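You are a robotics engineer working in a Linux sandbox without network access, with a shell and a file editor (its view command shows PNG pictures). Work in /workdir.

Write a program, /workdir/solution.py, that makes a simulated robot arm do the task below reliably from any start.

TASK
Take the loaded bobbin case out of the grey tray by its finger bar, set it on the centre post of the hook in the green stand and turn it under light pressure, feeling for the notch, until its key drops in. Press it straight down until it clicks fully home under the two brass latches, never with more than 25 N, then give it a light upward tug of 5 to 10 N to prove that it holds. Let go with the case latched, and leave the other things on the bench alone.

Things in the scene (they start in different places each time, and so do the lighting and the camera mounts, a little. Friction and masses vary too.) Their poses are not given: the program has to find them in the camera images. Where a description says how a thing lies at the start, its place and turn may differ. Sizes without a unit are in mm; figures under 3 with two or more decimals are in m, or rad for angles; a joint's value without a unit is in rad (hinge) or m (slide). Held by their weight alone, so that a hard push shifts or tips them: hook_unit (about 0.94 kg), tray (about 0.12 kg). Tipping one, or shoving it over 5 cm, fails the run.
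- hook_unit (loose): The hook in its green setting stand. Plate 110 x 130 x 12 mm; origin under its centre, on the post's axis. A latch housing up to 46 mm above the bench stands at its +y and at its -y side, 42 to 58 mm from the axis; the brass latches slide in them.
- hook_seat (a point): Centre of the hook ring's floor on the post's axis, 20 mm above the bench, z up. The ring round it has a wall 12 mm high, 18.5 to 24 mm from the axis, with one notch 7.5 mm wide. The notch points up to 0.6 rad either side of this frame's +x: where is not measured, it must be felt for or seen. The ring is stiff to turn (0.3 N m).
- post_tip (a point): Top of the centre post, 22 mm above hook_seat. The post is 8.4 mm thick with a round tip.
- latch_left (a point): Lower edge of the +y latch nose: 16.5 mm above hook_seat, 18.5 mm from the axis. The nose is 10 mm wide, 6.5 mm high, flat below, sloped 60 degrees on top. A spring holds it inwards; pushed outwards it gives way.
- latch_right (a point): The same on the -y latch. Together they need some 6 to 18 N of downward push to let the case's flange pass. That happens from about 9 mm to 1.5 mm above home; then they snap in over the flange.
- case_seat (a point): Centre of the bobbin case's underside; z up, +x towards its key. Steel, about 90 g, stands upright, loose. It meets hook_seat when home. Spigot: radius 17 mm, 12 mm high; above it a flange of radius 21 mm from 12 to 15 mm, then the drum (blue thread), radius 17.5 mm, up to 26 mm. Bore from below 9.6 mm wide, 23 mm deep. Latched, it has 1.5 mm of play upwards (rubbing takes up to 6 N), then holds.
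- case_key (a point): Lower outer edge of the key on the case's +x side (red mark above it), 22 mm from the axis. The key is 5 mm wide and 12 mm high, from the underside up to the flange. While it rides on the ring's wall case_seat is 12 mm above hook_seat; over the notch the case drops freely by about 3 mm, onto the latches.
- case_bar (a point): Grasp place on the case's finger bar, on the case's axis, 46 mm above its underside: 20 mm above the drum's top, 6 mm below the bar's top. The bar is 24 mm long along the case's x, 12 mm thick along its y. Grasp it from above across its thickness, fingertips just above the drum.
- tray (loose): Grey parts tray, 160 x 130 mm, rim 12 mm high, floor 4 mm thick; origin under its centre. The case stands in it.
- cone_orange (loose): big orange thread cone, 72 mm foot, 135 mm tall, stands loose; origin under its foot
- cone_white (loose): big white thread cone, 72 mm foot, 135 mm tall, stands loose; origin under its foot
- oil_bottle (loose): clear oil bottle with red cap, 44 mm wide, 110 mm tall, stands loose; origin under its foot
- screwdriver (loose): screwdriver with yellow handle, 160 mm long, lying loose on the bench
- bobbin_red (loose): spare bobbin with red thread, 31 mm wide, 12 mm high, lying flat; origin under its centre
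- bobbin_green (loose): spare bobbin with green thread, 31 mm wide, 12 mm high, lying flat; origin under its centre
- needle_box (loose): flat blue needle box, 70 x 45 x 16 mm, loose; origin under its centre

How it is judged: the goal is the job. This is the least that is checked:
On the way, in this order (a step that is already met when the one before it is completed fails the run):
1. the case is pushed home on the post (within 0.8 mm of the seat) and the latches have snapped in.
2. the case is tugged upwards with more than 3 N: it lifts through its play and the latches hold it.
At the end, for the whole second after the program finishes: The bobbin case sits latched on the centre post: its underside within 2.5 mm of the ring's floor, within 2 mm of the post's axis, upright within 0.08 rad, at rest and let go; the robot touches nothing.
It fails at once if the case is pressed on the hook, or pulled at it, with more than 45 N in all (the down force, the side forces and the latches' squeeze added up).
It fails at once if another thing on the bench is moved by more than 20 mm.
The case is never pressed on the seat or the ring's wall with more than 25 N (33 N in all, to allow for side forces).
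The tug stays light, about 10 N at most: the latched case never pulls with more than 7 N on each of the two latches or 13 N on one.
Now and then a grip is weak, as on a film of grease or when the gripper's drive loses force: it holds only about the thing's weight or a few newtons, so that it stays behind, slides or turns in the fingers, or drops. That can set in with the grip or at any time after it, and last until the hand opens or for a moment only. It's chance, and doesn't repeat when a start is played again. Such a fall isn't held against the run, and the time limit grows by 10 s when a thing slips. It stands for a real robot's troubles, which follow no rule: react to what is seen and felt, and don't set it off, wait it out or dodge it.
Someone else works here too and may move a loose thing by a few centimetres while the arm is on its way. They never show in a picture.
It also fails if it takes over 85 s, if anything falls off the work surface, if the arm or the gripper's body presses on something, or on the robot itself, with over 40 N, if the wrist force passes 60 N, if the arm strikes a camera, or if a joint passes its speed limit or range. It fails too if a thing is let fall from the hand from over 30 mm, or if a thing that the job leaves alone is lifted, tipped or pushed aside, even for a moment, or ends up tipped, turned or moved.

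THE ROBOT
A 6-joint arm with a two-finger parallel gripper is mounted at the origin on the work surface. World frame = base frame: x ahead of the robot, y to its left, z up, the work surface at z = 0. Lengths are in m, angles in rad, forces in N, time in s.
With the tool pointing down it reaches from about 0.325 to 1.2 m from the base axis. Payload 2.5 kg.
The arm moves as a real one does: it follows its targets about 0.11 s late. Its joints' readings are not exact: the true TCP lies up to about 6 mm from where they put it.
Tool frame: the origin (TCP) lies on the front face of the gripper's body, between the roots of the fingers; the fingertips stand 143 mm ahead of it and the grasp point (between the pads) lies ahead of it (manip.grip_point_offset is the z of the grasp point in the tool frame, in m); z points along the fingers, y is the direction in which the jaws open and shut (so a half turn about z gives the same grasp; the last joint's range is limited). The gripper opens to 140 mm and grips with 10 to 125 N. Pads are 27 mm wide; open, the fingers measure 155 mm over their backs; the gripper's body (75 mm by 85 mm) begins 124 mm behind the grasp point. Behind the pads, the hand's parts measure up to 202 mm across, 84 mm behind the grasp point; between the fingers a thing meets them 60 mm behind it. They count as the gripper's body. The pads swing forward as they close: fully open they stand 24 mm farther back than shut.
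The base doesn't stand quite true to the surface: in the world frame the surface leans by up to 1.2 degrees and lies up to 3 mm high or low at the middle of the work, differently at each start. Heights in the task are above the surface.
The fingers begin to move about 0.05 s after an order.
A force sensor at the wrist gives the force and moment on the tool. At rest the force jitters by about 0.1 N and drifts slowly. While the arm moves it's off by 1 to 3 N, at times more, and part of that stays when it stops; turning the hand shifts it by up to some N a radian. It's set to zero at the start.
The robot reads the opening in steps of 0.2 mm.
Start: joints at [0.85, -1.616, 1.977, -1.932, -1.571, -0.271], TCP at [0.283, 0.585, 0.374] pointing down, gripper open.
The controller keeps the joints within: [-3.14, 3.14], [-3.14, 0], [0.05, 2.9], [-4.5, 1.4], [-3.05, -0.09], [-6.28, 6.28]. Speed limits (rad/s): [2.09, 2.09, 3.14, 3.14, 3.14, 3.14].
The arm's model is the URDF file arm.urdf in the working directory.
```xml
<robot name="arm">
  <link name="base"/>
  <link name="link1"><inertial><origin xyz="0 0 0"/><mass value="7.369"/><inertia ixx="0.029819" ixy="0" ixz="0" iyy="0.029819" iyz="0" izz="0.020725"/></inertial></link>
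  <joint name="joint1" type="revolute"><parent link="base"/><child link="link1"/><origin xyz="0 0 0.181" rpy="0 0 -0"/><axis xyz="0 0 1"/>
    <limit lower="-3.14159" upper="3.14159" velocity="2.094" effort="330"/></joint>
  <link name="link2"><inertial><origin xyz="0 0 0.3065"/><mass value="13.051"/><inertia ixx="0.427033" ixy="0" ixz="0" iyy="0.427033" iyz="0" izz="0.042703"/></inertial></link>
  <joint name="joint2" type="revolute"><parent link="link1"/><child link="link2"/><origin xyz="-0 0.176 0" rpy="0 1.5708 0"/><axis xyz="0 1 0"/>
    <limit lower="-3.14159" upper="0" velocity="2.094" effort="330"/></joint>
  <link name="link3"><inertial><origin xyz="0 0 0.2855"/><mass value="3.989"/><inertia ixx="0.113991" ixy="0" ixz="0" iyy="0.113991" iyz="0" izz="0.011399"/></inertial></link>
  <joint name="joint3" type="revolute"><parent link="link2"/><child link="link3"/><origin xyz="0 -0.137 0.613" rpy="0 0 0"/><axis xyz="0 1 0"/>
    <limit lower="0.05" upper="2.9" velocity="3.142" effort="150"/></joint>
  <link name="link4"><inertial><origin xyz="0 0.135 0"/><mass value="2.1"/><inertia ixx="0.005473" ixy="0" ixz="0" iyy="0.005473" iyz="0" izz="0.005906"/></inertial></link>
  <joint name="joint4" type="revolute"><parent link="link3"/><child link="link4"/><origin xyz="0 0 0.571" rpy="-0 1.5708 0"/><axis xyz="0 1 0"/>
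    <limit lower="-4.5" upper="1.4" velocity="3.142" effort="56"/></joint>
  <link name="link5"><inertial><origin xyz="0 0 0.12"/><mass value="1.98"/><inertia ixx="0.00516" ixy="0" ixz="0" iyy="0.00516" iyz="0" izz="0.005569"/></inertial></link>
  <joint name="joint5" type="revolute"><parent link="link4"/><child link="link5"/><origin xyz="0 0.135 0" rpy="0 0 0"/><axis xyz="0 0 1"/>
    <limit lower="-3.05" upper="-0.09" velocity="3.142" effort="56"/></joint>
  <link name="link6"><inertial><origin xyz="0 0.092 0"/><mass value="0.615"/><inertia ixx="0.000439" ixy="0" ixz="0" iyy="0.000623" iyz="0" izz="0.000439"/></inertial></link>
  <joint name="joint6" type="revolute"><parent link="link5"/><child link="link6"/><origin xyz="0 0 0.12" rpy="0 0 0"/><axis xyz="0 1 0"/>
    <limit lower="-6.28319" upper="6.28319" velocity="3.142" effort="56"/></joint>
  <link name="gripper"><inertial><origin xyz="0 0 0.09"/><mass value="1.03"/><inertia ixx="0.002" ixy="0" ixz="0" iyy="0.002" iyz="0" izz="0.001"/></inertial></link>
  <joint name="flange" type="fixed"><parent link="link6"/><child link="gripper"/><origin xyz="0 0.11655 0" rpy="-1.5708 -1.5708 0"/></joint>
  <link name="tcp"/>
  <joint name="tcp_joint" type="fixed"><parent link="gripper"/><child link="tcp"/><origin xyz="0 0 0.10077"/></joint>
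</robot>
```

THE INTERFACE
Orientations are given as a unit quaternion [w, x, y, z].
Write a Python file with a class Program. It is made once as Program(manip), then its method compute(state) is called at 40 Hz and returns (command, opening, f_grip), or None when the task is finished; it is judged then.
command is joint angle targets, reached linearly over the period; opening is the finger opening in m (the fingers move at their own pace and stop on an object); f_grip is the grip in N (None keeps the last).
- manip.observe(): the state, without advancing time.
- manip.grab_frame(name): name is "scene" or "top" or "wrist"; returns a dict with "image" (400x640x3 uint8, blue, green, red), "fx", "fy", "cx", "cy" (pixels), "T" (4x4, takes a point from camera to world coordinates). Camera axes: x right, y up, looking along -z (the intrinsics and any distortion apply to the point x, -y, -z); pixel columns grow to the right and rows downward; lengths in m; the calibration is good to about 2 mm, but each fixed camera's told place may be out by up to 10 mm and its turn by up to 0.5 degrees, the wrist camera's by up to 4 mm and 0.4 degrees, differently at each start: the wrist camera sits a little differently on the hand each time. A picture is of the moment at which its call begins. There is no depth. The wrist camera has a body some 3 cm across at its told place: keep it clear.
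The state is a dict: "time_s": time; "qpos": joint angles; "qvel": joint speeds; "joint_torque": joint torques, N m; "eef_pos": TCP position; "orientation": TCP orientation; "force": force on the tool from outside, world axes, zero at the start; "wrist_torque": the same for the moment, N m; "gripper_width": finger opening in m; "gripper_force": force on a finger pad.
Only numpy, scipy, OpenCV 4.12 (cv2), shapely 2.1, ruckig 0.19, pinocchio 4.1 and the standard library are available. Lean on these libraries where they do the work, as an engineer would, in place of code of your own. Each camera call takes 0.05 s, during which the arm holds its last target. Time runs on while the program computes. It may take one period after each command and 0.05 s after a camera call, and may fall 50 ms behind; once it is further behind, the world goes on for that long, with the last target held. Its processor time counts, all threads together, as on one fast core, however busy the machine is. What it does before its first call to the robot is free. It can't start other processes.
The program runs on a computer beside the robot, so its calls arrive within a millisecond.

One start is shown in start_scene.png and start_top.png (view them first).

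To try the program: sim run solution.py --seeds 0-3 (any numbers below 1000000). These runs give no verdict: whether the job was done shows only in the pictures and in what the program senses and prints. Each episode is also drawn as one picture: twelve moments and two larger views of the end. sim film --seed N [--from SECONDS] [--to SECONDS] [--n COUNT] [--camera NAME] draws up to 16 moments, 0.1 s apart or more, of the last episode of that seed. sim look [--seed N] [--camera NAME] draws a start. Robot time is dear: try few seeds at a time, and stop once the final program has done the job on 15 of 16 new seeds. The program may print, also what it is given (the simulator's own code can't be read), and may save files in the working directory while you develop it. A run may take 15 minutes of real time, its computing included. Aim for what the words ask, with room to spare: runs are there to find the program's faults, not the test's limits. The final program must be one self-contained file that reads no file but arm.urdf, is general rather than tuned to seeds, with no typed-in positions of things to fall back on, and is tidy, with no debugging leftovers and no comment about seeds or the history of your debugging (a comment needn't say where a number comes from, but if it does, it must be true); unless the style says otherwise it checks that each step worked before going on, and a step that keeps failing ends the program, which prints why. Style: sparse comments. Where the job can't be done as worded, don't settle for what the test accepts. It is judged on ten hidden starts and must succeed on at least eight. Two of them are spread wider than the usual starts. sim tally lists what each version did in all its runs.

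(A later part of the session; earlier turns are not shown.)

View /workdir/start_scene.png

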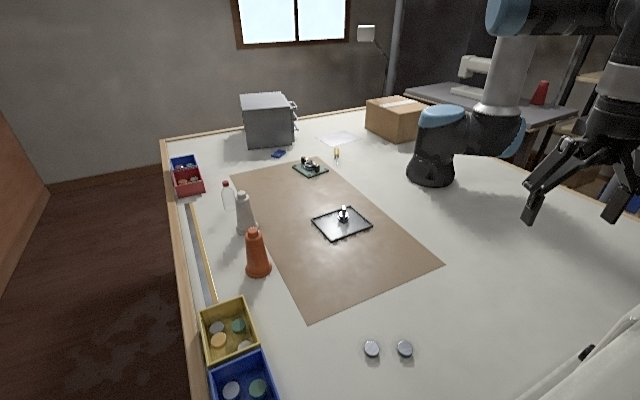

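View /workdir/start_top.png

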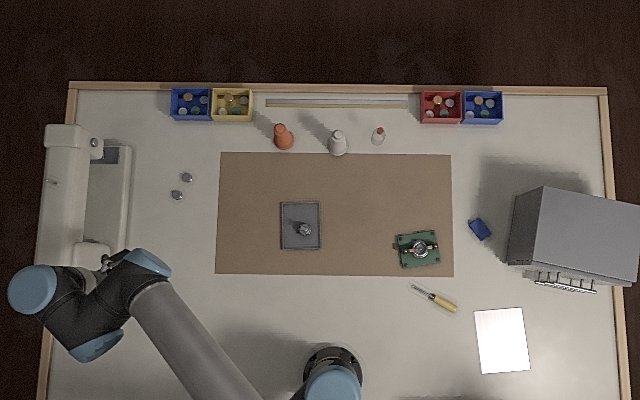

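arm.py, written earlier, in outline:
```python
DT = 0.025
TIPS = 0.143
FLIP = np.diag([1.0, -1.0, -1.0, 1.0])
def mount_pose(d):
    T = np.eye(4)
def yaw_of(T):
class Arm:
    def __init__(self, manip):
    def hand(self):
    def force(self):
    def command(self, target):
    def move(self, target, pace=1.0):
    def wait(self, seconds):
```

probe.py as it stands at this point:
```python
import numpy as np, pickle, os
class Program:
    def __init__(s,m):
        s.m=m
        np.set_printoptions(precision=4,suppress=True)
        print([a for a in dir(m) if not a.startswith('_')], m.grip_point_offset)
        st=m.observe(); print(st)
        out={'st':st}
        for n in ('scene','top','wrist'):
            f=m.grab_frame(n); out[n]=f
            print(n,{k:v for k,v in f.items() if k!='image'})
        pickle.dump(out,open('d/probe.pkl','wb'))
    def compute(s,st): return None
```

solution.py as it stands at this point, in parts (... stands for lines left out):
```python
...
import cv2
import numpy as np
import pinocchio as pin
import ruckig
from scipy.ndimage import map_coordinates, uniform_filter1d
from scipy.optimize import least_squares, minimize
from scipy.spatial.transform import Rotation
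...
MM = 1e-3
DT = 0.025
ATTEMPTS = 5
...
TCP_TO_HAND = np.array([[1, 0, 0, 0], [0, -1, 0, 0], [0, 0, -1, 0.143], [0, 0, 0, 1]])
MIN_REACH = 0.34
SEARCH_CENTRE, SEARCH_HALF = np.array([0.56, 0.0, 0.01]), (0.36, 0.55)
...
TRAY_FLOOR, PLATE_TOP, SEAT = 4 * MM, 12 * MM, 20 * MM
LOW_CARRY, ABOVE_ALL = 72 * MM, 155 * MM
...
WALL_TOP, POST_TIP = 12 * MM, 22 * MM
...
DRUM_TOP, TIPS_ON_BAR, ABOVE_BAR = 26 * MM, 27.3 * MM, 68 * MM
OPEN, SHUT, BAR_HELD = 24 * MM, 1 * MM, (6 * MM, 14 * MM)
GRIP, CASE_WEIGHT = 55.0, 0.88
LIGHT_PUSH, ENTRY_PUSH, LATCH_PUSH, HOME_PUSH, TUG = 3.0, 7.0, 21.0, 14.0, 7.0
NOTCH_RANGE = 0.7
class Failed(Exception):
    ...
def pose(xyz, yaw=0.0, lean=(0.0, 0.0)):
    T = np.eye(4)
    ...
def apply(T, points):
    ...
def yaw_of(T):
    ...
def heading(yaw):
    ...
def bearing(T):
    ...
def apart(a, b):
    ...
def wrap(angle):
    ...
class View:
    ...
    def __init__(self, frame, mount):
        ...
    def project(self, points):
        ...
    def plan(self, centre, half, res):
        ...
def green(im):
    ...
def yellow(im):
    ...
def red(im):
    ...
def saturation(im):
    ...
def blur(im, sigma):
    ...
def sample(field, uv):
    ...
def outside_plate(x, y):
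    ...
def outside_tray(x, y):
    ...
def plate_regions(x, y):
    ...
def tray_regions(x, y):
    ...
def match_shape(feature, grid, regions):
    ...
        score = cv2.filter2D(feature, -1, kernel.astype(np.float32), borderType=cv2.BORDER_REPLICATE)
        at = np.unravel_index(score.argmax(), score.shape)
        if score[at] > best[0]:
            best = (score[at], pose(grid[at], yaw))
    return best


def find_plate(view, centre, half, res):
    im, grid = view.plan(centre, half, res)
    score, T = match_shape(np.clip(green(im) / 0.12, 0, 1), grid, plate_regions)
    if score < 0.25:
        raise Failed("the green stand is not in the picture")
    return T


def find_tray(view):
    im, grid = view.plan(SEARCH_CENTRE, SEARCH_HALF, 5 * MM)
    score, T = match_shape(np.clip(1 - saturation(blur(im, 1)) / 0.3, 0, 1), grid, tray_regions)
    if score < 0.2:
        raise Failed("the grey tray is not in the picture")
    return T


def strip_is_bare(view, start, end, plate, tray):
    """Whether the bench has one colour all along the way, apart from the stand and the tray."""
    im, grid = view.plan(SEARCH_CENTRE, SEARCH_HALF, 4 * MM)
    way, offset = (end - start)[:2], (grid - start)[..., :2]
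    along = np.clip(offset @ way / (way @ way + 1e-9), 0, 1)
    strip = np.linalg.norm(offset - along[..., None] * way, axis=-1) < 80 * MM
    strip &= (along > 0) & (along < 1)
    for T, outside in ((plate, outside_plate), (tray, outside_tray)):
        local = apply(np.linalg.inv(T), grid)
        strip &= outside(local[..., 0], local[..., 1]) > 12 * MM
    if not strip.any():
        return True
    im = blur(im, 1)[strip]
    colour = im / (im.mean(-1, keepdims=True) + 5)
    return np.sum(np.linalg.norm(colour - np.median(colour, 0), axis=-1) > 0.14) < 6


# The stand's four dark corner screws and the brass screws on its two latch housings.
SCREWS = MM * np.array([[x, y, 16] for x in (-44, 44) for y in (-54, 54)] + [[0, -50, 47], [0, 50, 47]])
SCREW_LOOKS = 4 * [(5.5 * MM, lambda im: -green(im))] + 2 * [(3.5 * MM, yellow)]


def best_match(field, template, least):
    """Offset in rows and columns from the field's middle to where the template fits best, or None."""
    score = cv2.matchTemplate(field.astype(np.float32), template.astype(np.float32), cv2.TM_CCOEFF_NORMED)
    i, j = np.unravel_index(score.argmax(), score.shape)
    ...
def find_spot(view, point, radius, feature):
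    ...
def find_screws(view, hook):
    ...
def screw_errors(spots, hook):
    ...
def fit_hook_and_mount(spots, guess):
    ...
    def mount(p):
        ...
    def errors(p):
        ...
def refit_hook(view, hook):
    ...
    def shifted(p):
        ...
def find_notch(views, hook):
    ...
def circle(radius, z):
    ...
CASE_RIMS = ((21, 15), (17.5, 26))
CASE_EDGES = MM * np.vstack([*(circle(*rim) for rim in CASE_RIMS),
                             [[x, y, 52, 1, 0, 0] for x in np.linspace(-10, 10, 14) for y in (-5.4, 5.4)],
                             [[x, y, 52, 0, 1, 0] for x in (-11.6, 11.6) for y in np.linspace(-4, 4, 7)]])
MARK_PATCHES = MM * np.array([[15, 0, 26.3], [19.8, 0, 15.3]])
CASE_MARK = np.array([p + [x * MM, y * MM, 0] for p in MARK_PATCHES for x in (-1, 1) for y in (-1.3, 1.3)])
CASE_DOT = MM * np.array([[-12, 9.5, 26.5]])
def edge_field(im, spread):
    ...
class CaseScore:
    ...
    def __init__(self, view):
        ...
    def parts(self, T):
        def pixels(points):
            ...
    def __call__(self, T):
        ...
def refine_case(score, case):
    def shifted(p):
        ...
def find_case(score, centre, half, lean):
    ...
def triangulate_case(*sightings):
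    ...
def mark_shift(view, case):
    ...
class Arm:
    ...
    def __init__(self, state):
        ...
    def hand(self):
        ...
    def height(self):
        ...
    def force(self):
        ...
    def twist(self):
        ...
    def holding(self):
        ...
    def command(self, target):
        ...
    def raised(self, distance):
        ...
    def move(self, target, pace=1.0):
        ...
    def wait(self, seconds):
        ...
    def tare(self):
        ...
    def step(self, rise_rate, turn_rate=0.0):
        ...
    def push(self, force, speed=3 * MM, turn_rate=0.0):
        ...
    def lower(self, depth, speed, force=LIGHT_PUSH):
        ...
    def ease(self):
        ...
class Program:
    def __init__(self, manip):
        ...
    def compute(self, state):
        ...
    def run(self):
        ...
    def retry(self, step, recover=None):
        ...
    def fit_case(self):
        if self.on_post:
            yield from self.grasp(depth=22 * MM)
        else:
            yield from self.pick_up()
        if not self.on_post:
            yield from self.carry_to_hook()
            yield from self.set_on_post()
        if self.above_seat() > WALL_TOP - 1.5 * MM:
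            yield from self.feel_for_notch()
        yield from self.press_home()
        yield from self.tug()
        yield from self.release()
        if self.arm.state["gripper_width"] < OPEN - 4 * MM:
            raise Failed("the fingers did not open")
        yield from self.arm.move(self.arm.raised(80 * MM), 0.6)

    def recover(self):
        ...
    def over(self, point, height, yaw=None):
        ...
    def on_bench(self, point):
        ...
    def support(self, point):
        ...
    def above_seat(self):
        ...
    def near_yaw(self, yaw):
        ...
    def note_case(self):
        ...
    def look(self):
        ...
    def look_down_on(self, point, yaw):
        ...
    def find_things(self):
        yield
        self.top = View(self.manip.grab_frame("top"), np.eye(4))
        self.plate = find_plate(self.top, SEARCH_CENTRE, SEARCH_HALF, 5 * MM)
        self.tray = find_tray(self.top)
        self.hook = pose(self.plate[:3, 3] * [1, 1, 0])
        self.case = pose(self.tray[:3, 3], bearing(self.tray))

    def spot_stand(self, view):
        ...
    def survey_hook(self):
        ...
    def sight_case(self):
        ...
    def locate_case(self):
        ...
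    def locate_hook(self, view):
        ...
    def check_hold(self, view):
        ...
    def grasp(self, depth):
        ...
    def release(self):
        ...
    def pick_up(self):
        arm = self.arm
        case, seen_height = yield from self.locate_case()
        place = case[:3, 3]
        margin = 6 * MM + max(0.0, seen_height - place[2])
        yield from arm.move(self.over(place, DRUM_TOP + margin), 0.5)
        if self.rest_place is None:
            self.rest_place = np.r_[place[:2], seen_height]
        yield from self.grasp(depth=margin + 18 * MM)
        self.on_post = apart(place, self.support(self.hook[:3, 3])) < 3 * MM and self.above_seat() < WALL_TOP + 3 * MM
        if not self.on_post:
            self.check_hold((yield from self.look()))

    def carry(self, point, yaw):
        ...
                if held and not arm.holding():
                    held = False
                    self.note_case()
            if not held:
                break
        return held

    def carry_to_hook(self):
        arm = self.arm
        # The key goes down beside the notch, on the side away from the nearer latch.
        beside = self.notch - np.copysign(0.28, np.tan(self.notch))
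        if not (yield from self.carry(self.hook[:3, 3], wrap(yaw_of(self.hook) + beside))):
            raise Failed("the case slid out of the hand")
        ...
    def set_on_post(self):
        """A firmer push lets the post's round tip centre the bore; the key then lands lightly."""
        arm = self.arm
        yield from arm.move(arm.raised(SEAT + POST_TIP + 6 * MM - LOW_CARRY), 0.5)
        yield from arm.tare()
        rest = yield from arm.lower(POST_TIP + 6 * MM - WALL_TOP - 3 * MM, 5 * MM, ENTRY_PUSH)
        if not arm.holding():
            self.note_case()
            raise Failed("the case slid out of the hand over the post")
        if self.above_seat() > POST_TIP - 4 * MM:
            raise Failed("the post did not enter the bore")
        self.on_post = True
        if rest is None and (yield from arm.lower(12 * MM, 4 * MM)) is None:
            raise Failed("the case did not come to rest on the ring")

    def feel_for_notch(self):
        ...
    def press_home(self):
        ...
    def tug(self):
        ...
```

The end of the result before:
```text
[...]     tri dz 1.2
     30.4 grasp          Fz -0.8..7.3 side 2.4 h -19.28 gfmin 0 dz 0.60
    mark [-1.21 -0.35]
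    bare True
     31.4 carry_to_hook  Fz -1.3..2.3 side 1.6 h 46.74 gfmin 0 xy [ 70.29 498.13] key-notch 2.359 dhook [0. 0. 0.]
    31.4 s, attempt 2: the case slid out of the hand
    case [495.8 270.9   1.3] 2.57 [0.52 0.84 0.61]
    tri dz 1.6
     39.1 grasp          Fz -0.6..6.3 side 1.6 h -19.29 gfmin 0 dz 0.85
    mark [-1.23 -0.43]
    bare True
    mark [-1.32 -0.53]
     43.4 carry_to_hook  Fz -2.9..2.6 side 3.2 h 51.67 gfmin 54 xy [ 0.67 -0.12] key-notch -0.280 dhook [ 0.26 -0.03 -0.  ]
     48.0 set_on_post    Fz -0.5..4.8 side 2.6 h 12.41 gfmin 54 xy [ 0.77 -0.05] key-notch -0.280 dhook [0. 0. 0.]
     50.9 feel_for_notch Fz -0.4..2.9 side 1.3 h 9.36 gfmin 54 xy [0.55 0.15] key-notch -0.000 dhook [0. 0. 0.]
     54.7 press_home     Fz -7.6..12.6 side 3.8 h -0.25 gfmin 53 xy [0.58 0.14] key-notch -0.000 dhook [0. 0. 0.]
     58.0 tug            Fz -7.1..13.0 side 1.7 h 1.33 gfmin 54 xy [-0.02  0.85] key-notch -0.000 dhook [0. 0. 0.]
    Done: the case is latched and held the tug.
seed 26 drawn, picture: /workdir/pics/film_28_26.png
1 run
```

```bash
cd /workdir; cat > e6.py <<'E'
exec(open('ed.py').read())
rep('''        yield from arm.move(arm.raised(SEAT + POST_TIP + 6 * MM - LOW_CARRY), 0.5)
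        yield from arm.tare()
        rest = yield from arm.lower(POST_TIP + 6 * MM - WALL_TOP - 3 * MM, 5 * MM, ENTRY_PUSH)
''','''        grip = arm.state["gripper_force"]
        for _ in arm.move(arm.raised(SEAT + POST_TIP + 6 * MM - LOW_CARRY), 0.3):
            yield
            if arm.state["gripper_force"] < 0.7 * grip:
                break  # the case may be sliding down: feel the rest of the way
        yield from arm.tare()
        rest = yield from arm.lower(self.above_seat() - WALL_TOP - 3 * MM, 5 * MM, ENTRY_PUSH)
''')
rep('''        margin = 6 * MM + max(0.0, seen_height - place[2])
        yield from arm.move(self.over(place, DRUM_TOP + margin), 0.5)
''','''        doubt = seen_height - place[2]
        yield from arm.move(self.over(place, DRUM_TOP + 6 * MM + max(0.0, doubt)), 0.5)
''')
rep('depth=margin + 18 * MM','depth=18 * MM + min(abs(doubt), 15 * MM)')
open('solution.py','w').write(s)
E
python3 e6.py; for s in $(seq 40 75); do sim look --seed $s --camera top >/dev/null; done; cat > t11.py <<'E'
import pickle,glob,re,mont
import solution as S
from solution import *
np.set_printoptions(precision=2,suppress=True,linewidth=170)
f=pickle.load(open('d/probe.pkl','rb'))['top']; sc=[]; ms=S.match_shape
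def m2(*a):
    r=ms(*a); sc.append(r[0]); return r
S.match_shape=m2; I=[]
for p in sorted(glob.glob('pics/look_*')):
    f['image']=cv2.imread(p); v=View(f,np.eye(4)); P=find_plate(v,SEARCH_CENTRE,SEARCH_HALF,.005); T=find_tray(v); im=f['image'].copy()
    for X,(a,b) in ((P,(.055,.065)),(T,(.08,.065))):
        cv2.polylines(im,[v.project(apply(X,np.array([[a,b,0],[a,-b,0],[-a,-b,0],[-a,b,0]]))).round().astype(np.int32)],True,(0,255,255))
    im=im[100:310,180:490].copy(); cv2.putText(im,'%.2f %.2f %s'%(sc[-2],sc[-1],strip_is_bare(v,T[:3,3],P[:3,3],P,T)),(3,205),0,.5,(0,0,255)); I.append(im)
mont.mont(I,7); print(np.reshape(sc,(-1,2)).min(0))
mt=cv2.matchTemplate; N=[]
def mt2(*a):
    r=mt(*a); N.append(r.max()); return r
cv2.matchTemplate=mt2; out=[];near=[]
for p in glob.glob('d/r_*'):
    log,F=pickle.load(open(p,'rb'))
    for g in F:
        if g['tag']=='carry_to_hook':
            mark_shift(View(g,g['M']),g['hand']@pose([0,0,-TIPS_ON_BAR])); n=N[-1]
            v=View(g,g['M']); P=find_plate(v,g['hand'][:3,3]-[0,0,.085],.14,.0025); k=len(find_screws(v,pose(P[:3,3]-[0,0,.012],yaw_of(P)))); out.append((n,sc[-1],k))
print(np.array(out).T)
E
python3 t11.py
```

View /workdir/m.png

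```text
Traceback (most recent call last):
  File "/workdir/t11.py", line 10, in <module>
    f['image']=cv2.imread(p); v=View(f,np.eye(4)); P=find_plate(v,SEARCH_CENTRE,SEARCH_HALF,.005); T=find_tray(v); im=f['image'].copy()
                                                     ~~~~~~~~~~^^^^^^^^^^^^^^^^^^^^^^^^^^^^^^^^^^
  File "/workdir/solution.py", line 158, in find_plate
    raise Failed("the green stand is not in the picture")
solution.Failed: the green stand is not in the picture
```

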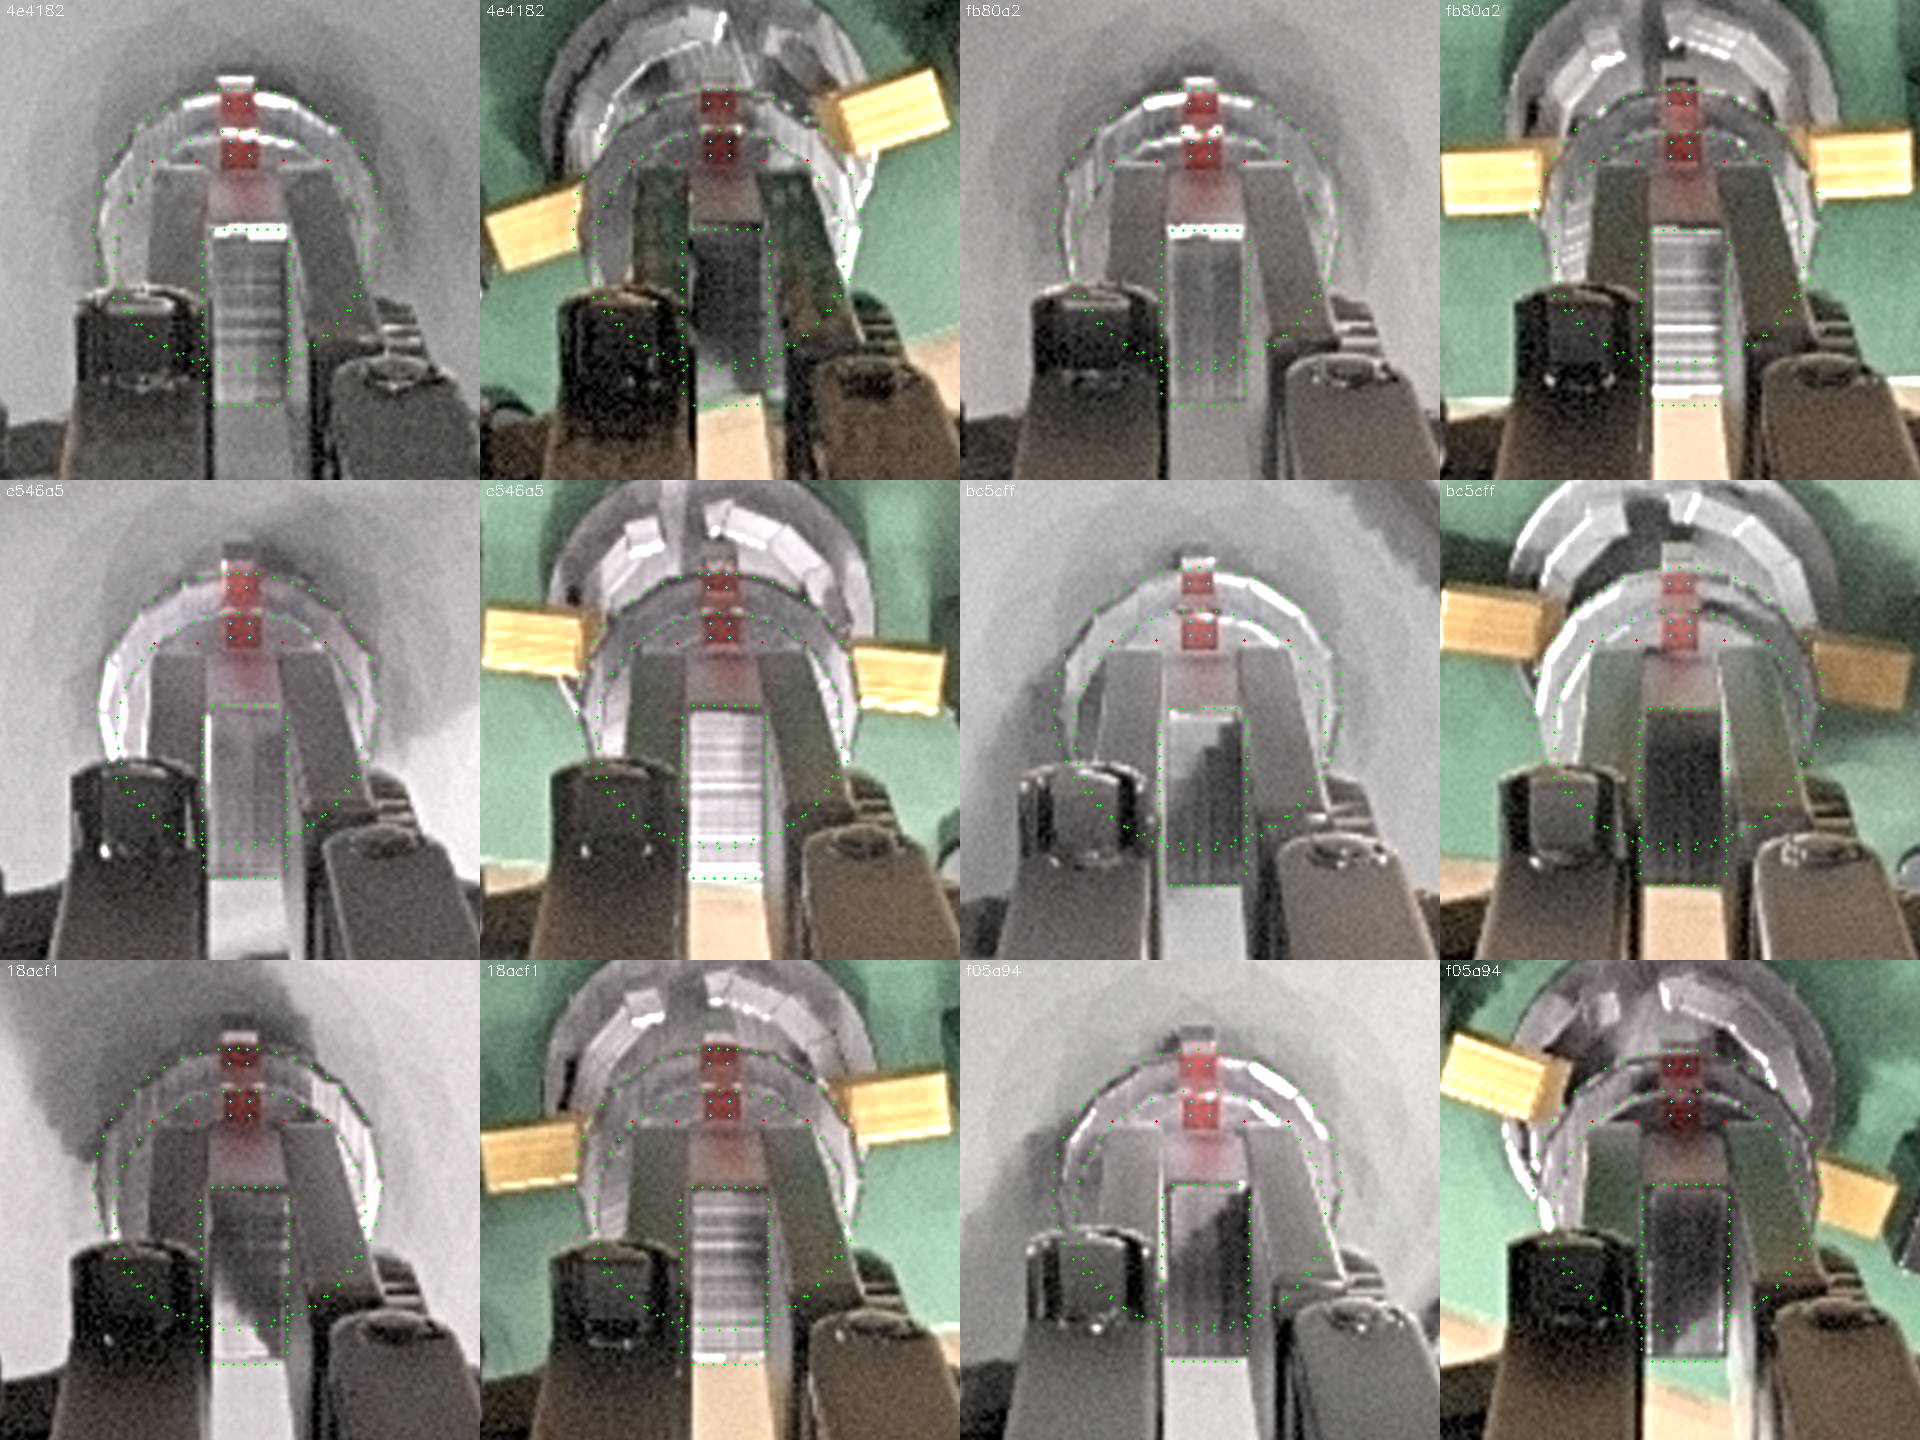

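```bash
cd /workdir; sed -i 's/sc.append(r\[0\]); return r/sc.append(r[0]); return (1,r[1])/' t11.py; python3 t11.py
```

View /workdir/m.png

```text
[0.06 0.37]
[[0.8  0.83 0.83 0.8  0.83 0.83 0.8  0.79 0.81 0.82 0.81 0.79 0.81 0.79 0.84 0.79 0.81 0.8  0.79 0.81 0.84 0.82]
 [0.65 0.65 0.64 0.6  0.64 0.63 0.62 0.65 0.65 0.64 0.64 0.56 0.62 0.64 0.63 0.63 0.65 0.63 0.63 0.63 0.61 0.65]
 [5.   5.   5.   5.   5.   5.   5.   5.   5.   5.   5.   5.   4.   5.   6.   5.   5.   5.   5.   5.   5.   5.  ]]
```

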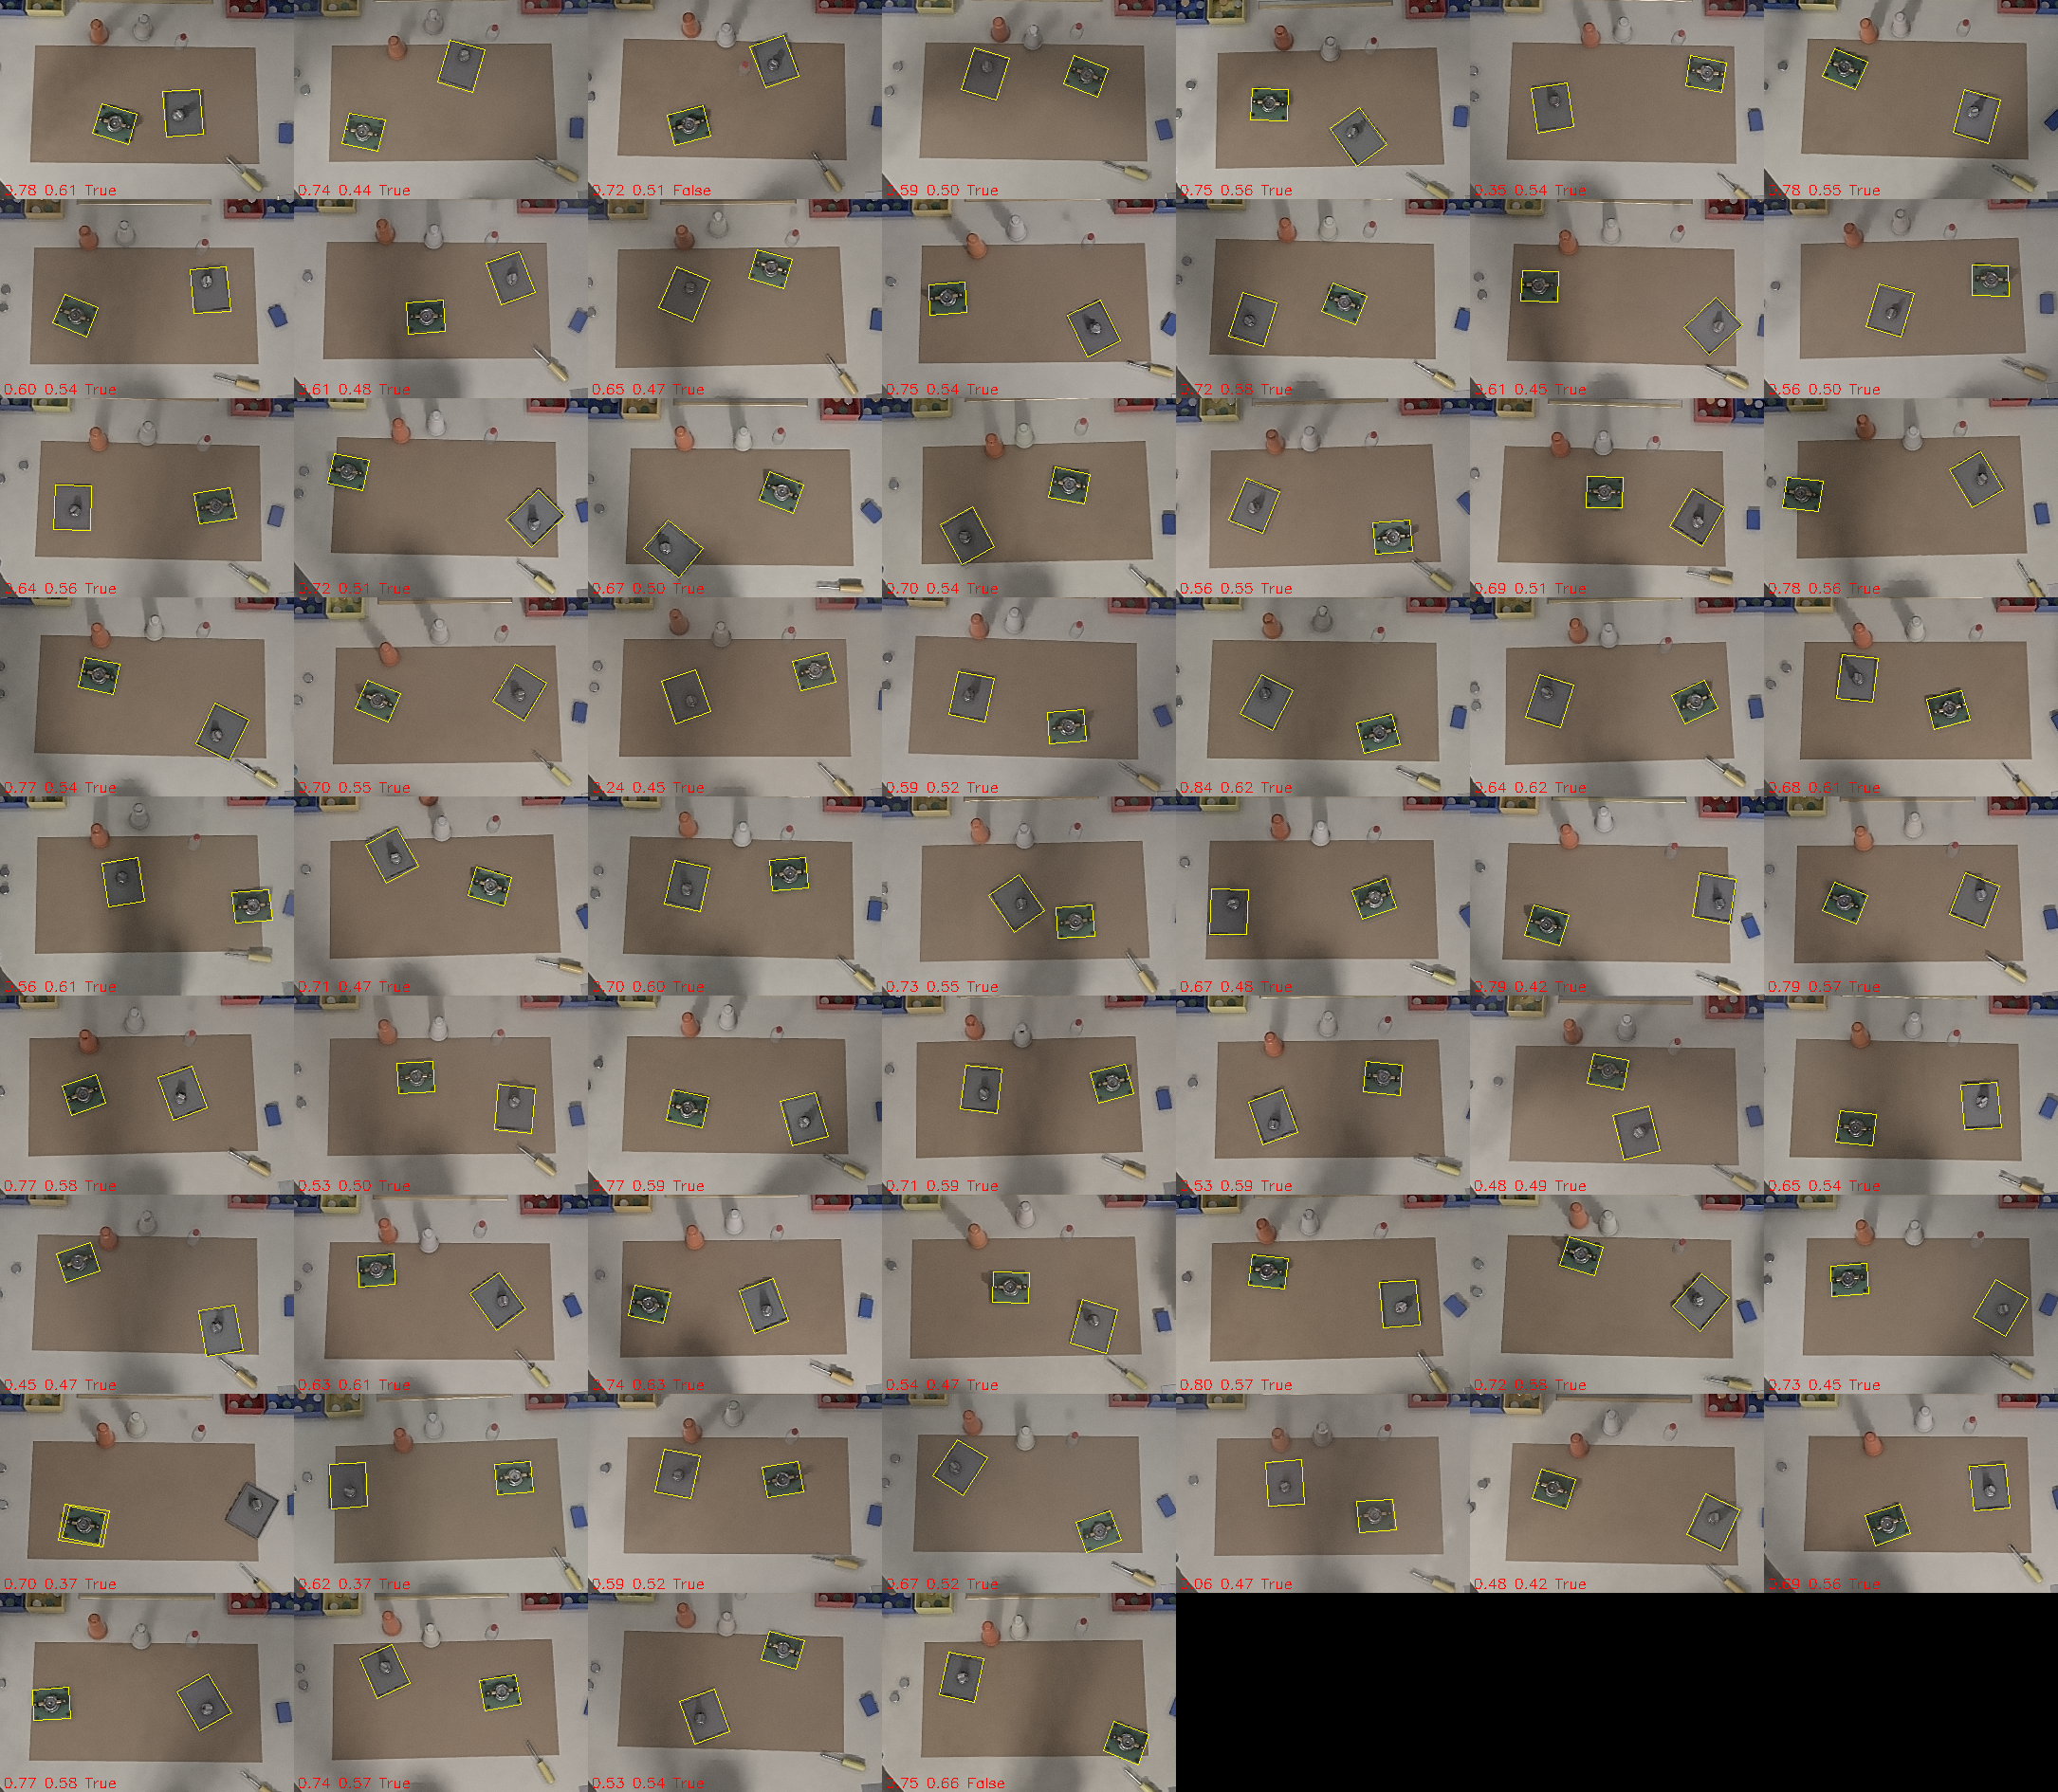

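```bash
cd /workdir; cat > t12.py <<'E'
import pickle,glob,re,mont
from solution import *
np.set_printoptions(precision=2,suppress=True,linewidth=170)
P=sorted(glob.glob('pics/look_*')); f=pickle.load(open('d/probe.pkl','rb'))['top']; I=[]
for k in (53,23,5,49,50):
    f['image']=cv2.imread(P[k]); v=View(f,np.eye(4)); im,g=v.plan(SEARCH_CENTRE,SEARCH_HALF,.0025); b=blur(im,1.5); print(P[k])
    G=lambda a:cv2.cvtColor((a*255).clip(0,255).astype(np.uint8),cv2.COLOR_GRAY2BGR)
    I+=[im.astype(np.uint8),G(.5+green(b)*4),G(.5-red(b)*3),G(1-saturation(b)/.3)]
mont.mont([i[::-1,::-1] for i in I],4)
E
python3 t12.py
```

View /workdir/m.png

```text
pics/look_63.png
pics/look_33.png
pics/look_15.png
pics/look_59.png
pics/look_60.png
```

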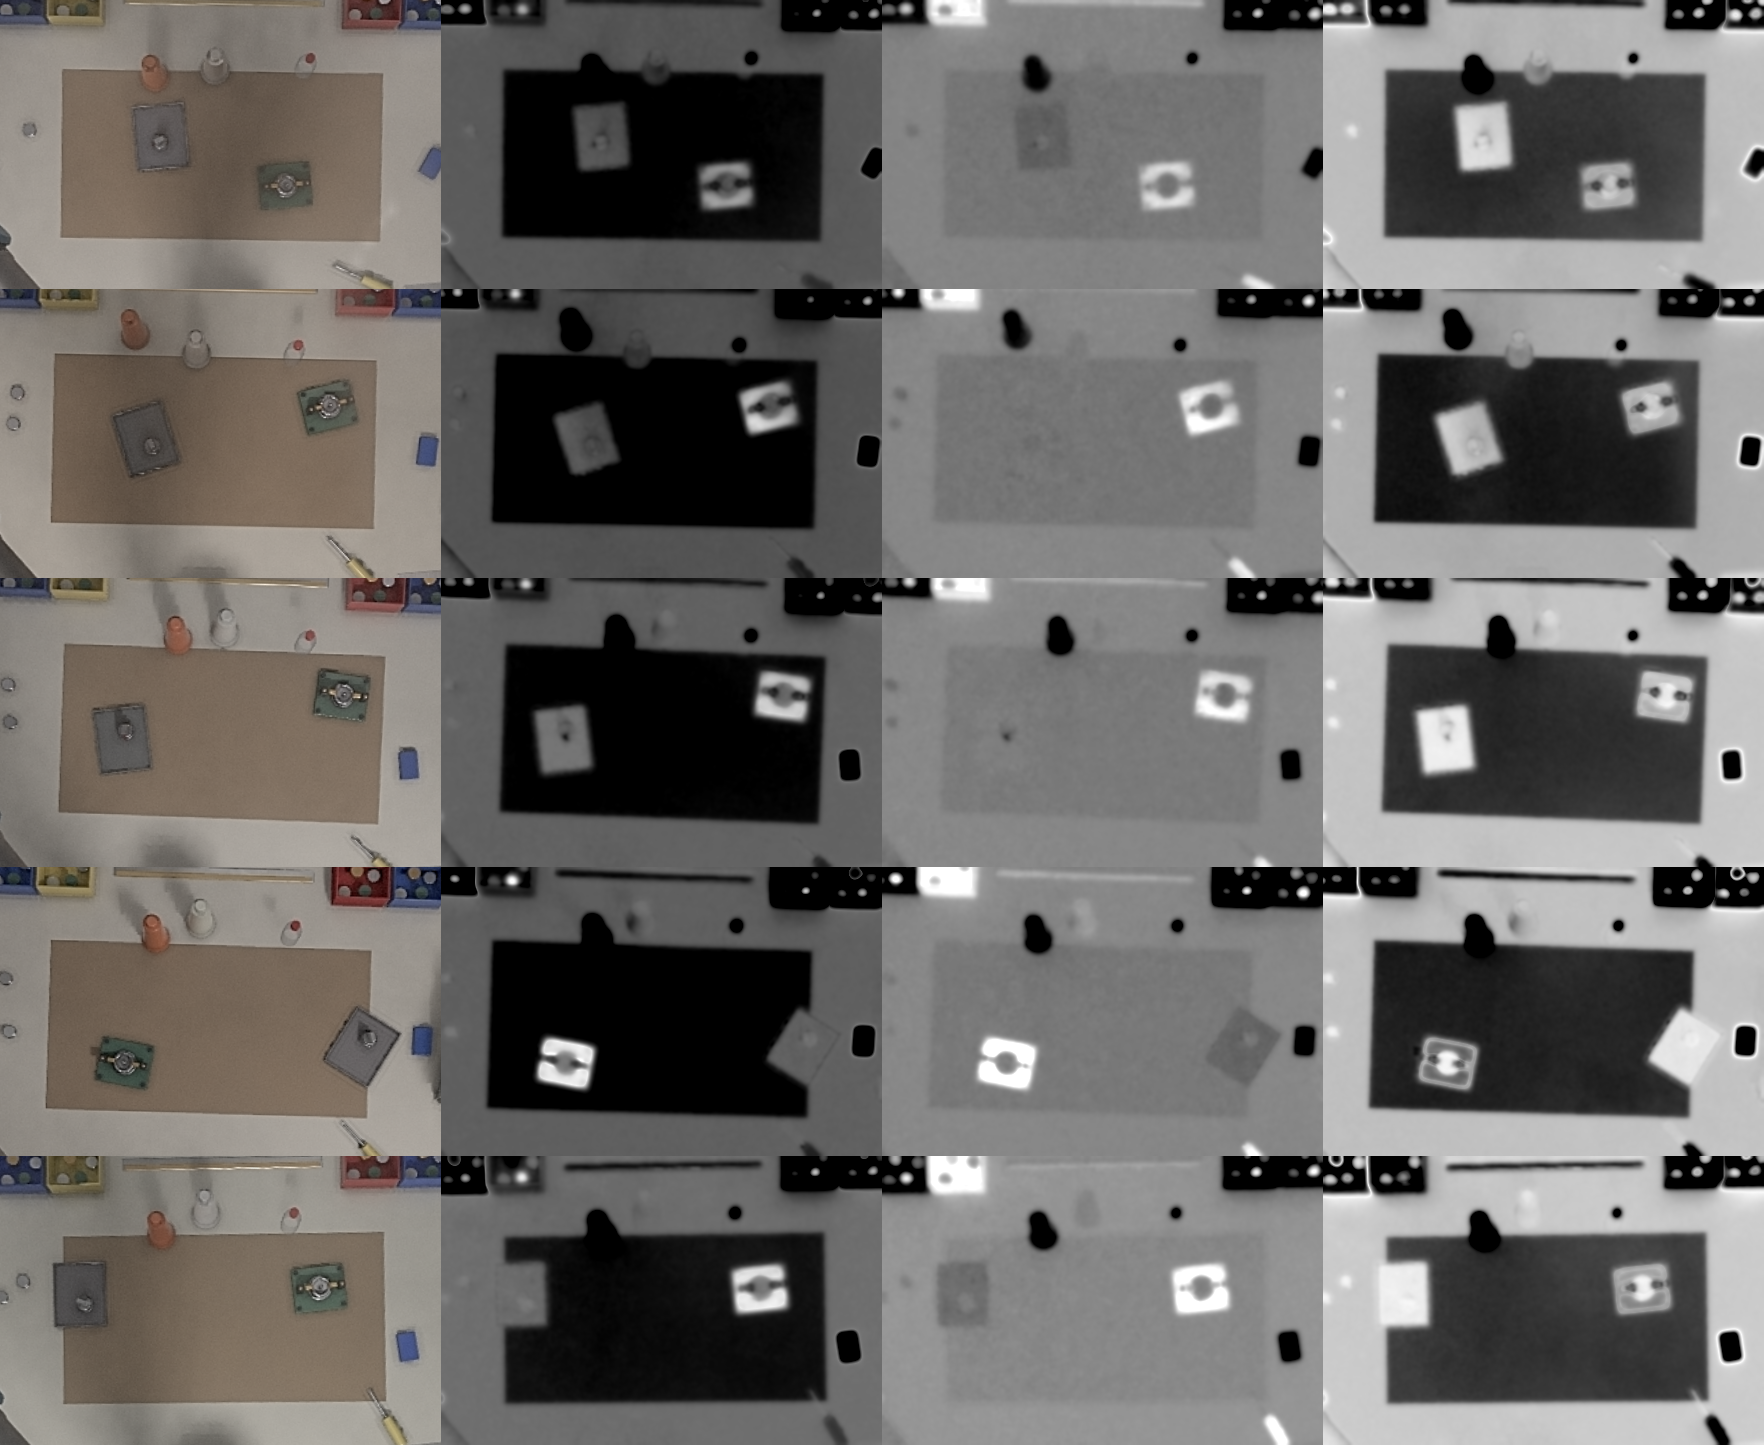

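```bash
cd /workdir; cat > e7.py <<'E'
exec(open('ed.py').read())
between('def find_plate','def strip_is_bare','''def find_plate(view, centre, half, res):
    im, grid = view.plan(centre, half, res)
    im = blur(im, 0.7)
    not_yellow = np.clip((green(im) + 0.07) / 0.05, 0, 1)
    score, T = match_shape(np.clip(-red(im) / 0.14, 0, 1) * not_yellow, grid, plate_regions)
    if score < 0.2:
        raise Failed("the green stand is not in the picture")
    return T


def find_tray(view, plate):
    """The tray is greyer than the mat and darker than the bench."""
    im, grid = view.plan(SEARCH_CENTRE, SEARCH_HALF, 5 * MM)
    im = blur(im, 1)
    grey = np.clip(1 - saturation(im) / 0.3, 0, 1)
    dark = np.clip(4 * (1 - im.mean(-1) / np.percentile(im.mean(-1), 80)), 0, 1)
    local = apply(np.linalg.inv(plate), grid)
    clear = outside_plate(local[..., 0], local[..., 1]) > 5 * MM
    score, T = match_shape(grey * (0.4 + 0.6 * dark) * clear, grid, tray_regions)
    if score < 0.15:
        raise Failed("the grey tray is not in the picture")
    return T


''')
rep('find_tray(self.top)','find_tray(self.top, self.plate)')
rep('lambda im: -green(im))]','red)]')
open('solution.py','w').write(s)
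E
python3 e7.py; cat > t13.py <<'E'
import pickle,glob,re,mont
import solution as S
from solution import *
np.set_printoptions(precision=2,suppress=True,linewidth=170)
f=pickle.load(open('d/probe.pkl','rb'))['top']; sc=[]; ms=S.match_shape
def m2(feat,grid,reg):
    r=ms(feat,grid,reg); g=feat.copy(); g[np.linalg.norm((grid-r[1][:3,3])[...,:2],axis=-1)<.105]=np.median(feat); sc.append((r[0],ms(g,grid,reg)[0])); return r
S.match_shape=m2; I=[]
for p in sorted(glob.glob('pics/look_*')):
    f['image']=cv2.imread(p); v=View(f,np.eye(4)); P=find_plate(v,SEARCH_CENTRE,SEARCH_HALF,.005); T=find_tray(v,P); im=f['image'].copy()
    for X,(a,b) in ((P,(.055,.065)),(T,(.08,.065))):
        cv2.polylines(im,[v.project(apply(X,np.array([[a,b,0],[a,-b,0],[-a,-b,0],[-a,b,0]]))).round().astype(np.int32)],True,(0,255,255))
    I.append(im[100:310:2,180:490:2].copy())
mont.mont(I,10); sc=np.reshape(sc,(-1,4)); print('plate best/false, tray best/false: min',sc.min(0),'max',sc.max(0))
S.match_shape=ms
for name,feat in (('red',red),('-green',lambda im:-green(im))):
  S.SCREW_LOOKS[:4]=4*[(.0055,feat)]; out=[]
  for p in sorted(glob.glob('d/r_*')):
    log,F=pickle.load(open(p,'rb')); spots=[]; c=F[4]['hand'][:3,3]*[1,1,0]
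    for g in F[1:5]:
        v=View(g,np.eye(4)); P=find_plate(v,c+[0,0,.012],.14,.0025); H=pose(P[:3,3]-[0,0,.012],yaw_of(P)); spots+=find_screws(v,H)
    T,l,M=fit_hook_and_mount(spots,H); out.append((len(spots),np.sqrt((screw_errors(spots,T)**2).mean()),*(l*1e3),T[2,3]*1e3))
  print(name); print(np.array(out).T)
E
python3 t13.py
```

View /workdir/m.png

```text
plate best/false, tray best/false: min [0.52 0.06 0.4  0.16] max [0.86 0.25 0.66 0.32]
red
[[ 21.    23.    21.    21.    23.    22.    20.    23.    23.    22.    22.    21.    22.    22.    22.    23.    21.    23.  ]
 [  0.32   0.24   0.32   0.34   0.29   0.41   0.42   0.33   0.34   0.31   0.39   0.36   0.24   0.25   0.29   0.29   0.4    0.26]
 [ -8.38  -2.32  -9.32   3.41  -1.35   0.93   0.44   5.09  -7.35  -4.23 -13.6    8.22   1.9   -3.13   5.31 -18.95  32.12  15.43]
 [ 21.13  -0.17  23.47  -7.58   4.28   5.98  -0.99  18.12   9.59  27.69   5.55  -1.4   14.08  30.26  22.32   8.23  16.28   9.48]
 [  5.63  -1.96   2.05   1.61   0.6    6.05   7.53   3.19   2.     2.61   3.6    6.13   3.34   2.87   6.52   7.     2.53  -4.3 ]]
-green
[[ 21.    21.    21.    20.    23.    22.    20.    23.    22.    22.    22.    21.    22.    22.    22.    23.    21.    23.  ]
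 [  0.3    0.21   0.27   0.32   0.24   0.39   0.41   0.27   0.33   0.25   0.36   0.33   0.19   0.19   0.26   0.27   0.37   0.19]
 [ -8.4   -3.82  -8.37   3.91  -3.23   1.45   1.03   5.26  -7.99  -3.51 -12.     7.68   1.56  -2.72   6.8  -19.73  32.38  15.57]
 [ 22.05   1.41  25.54  -6.86  -2.36   6.48  -1.01  17.74  11.14  27.21   6.41  -0.63  14.06  30.48  22.51   7.64  17.77  10.32]
 [  5.45  -2.43   1.68   1.42  -0.76   5.73   7.44   2.26   1.99   1.7    3.03   5.83   2.19   1.99   6.22   6.63   2.13  -5.15]]
```

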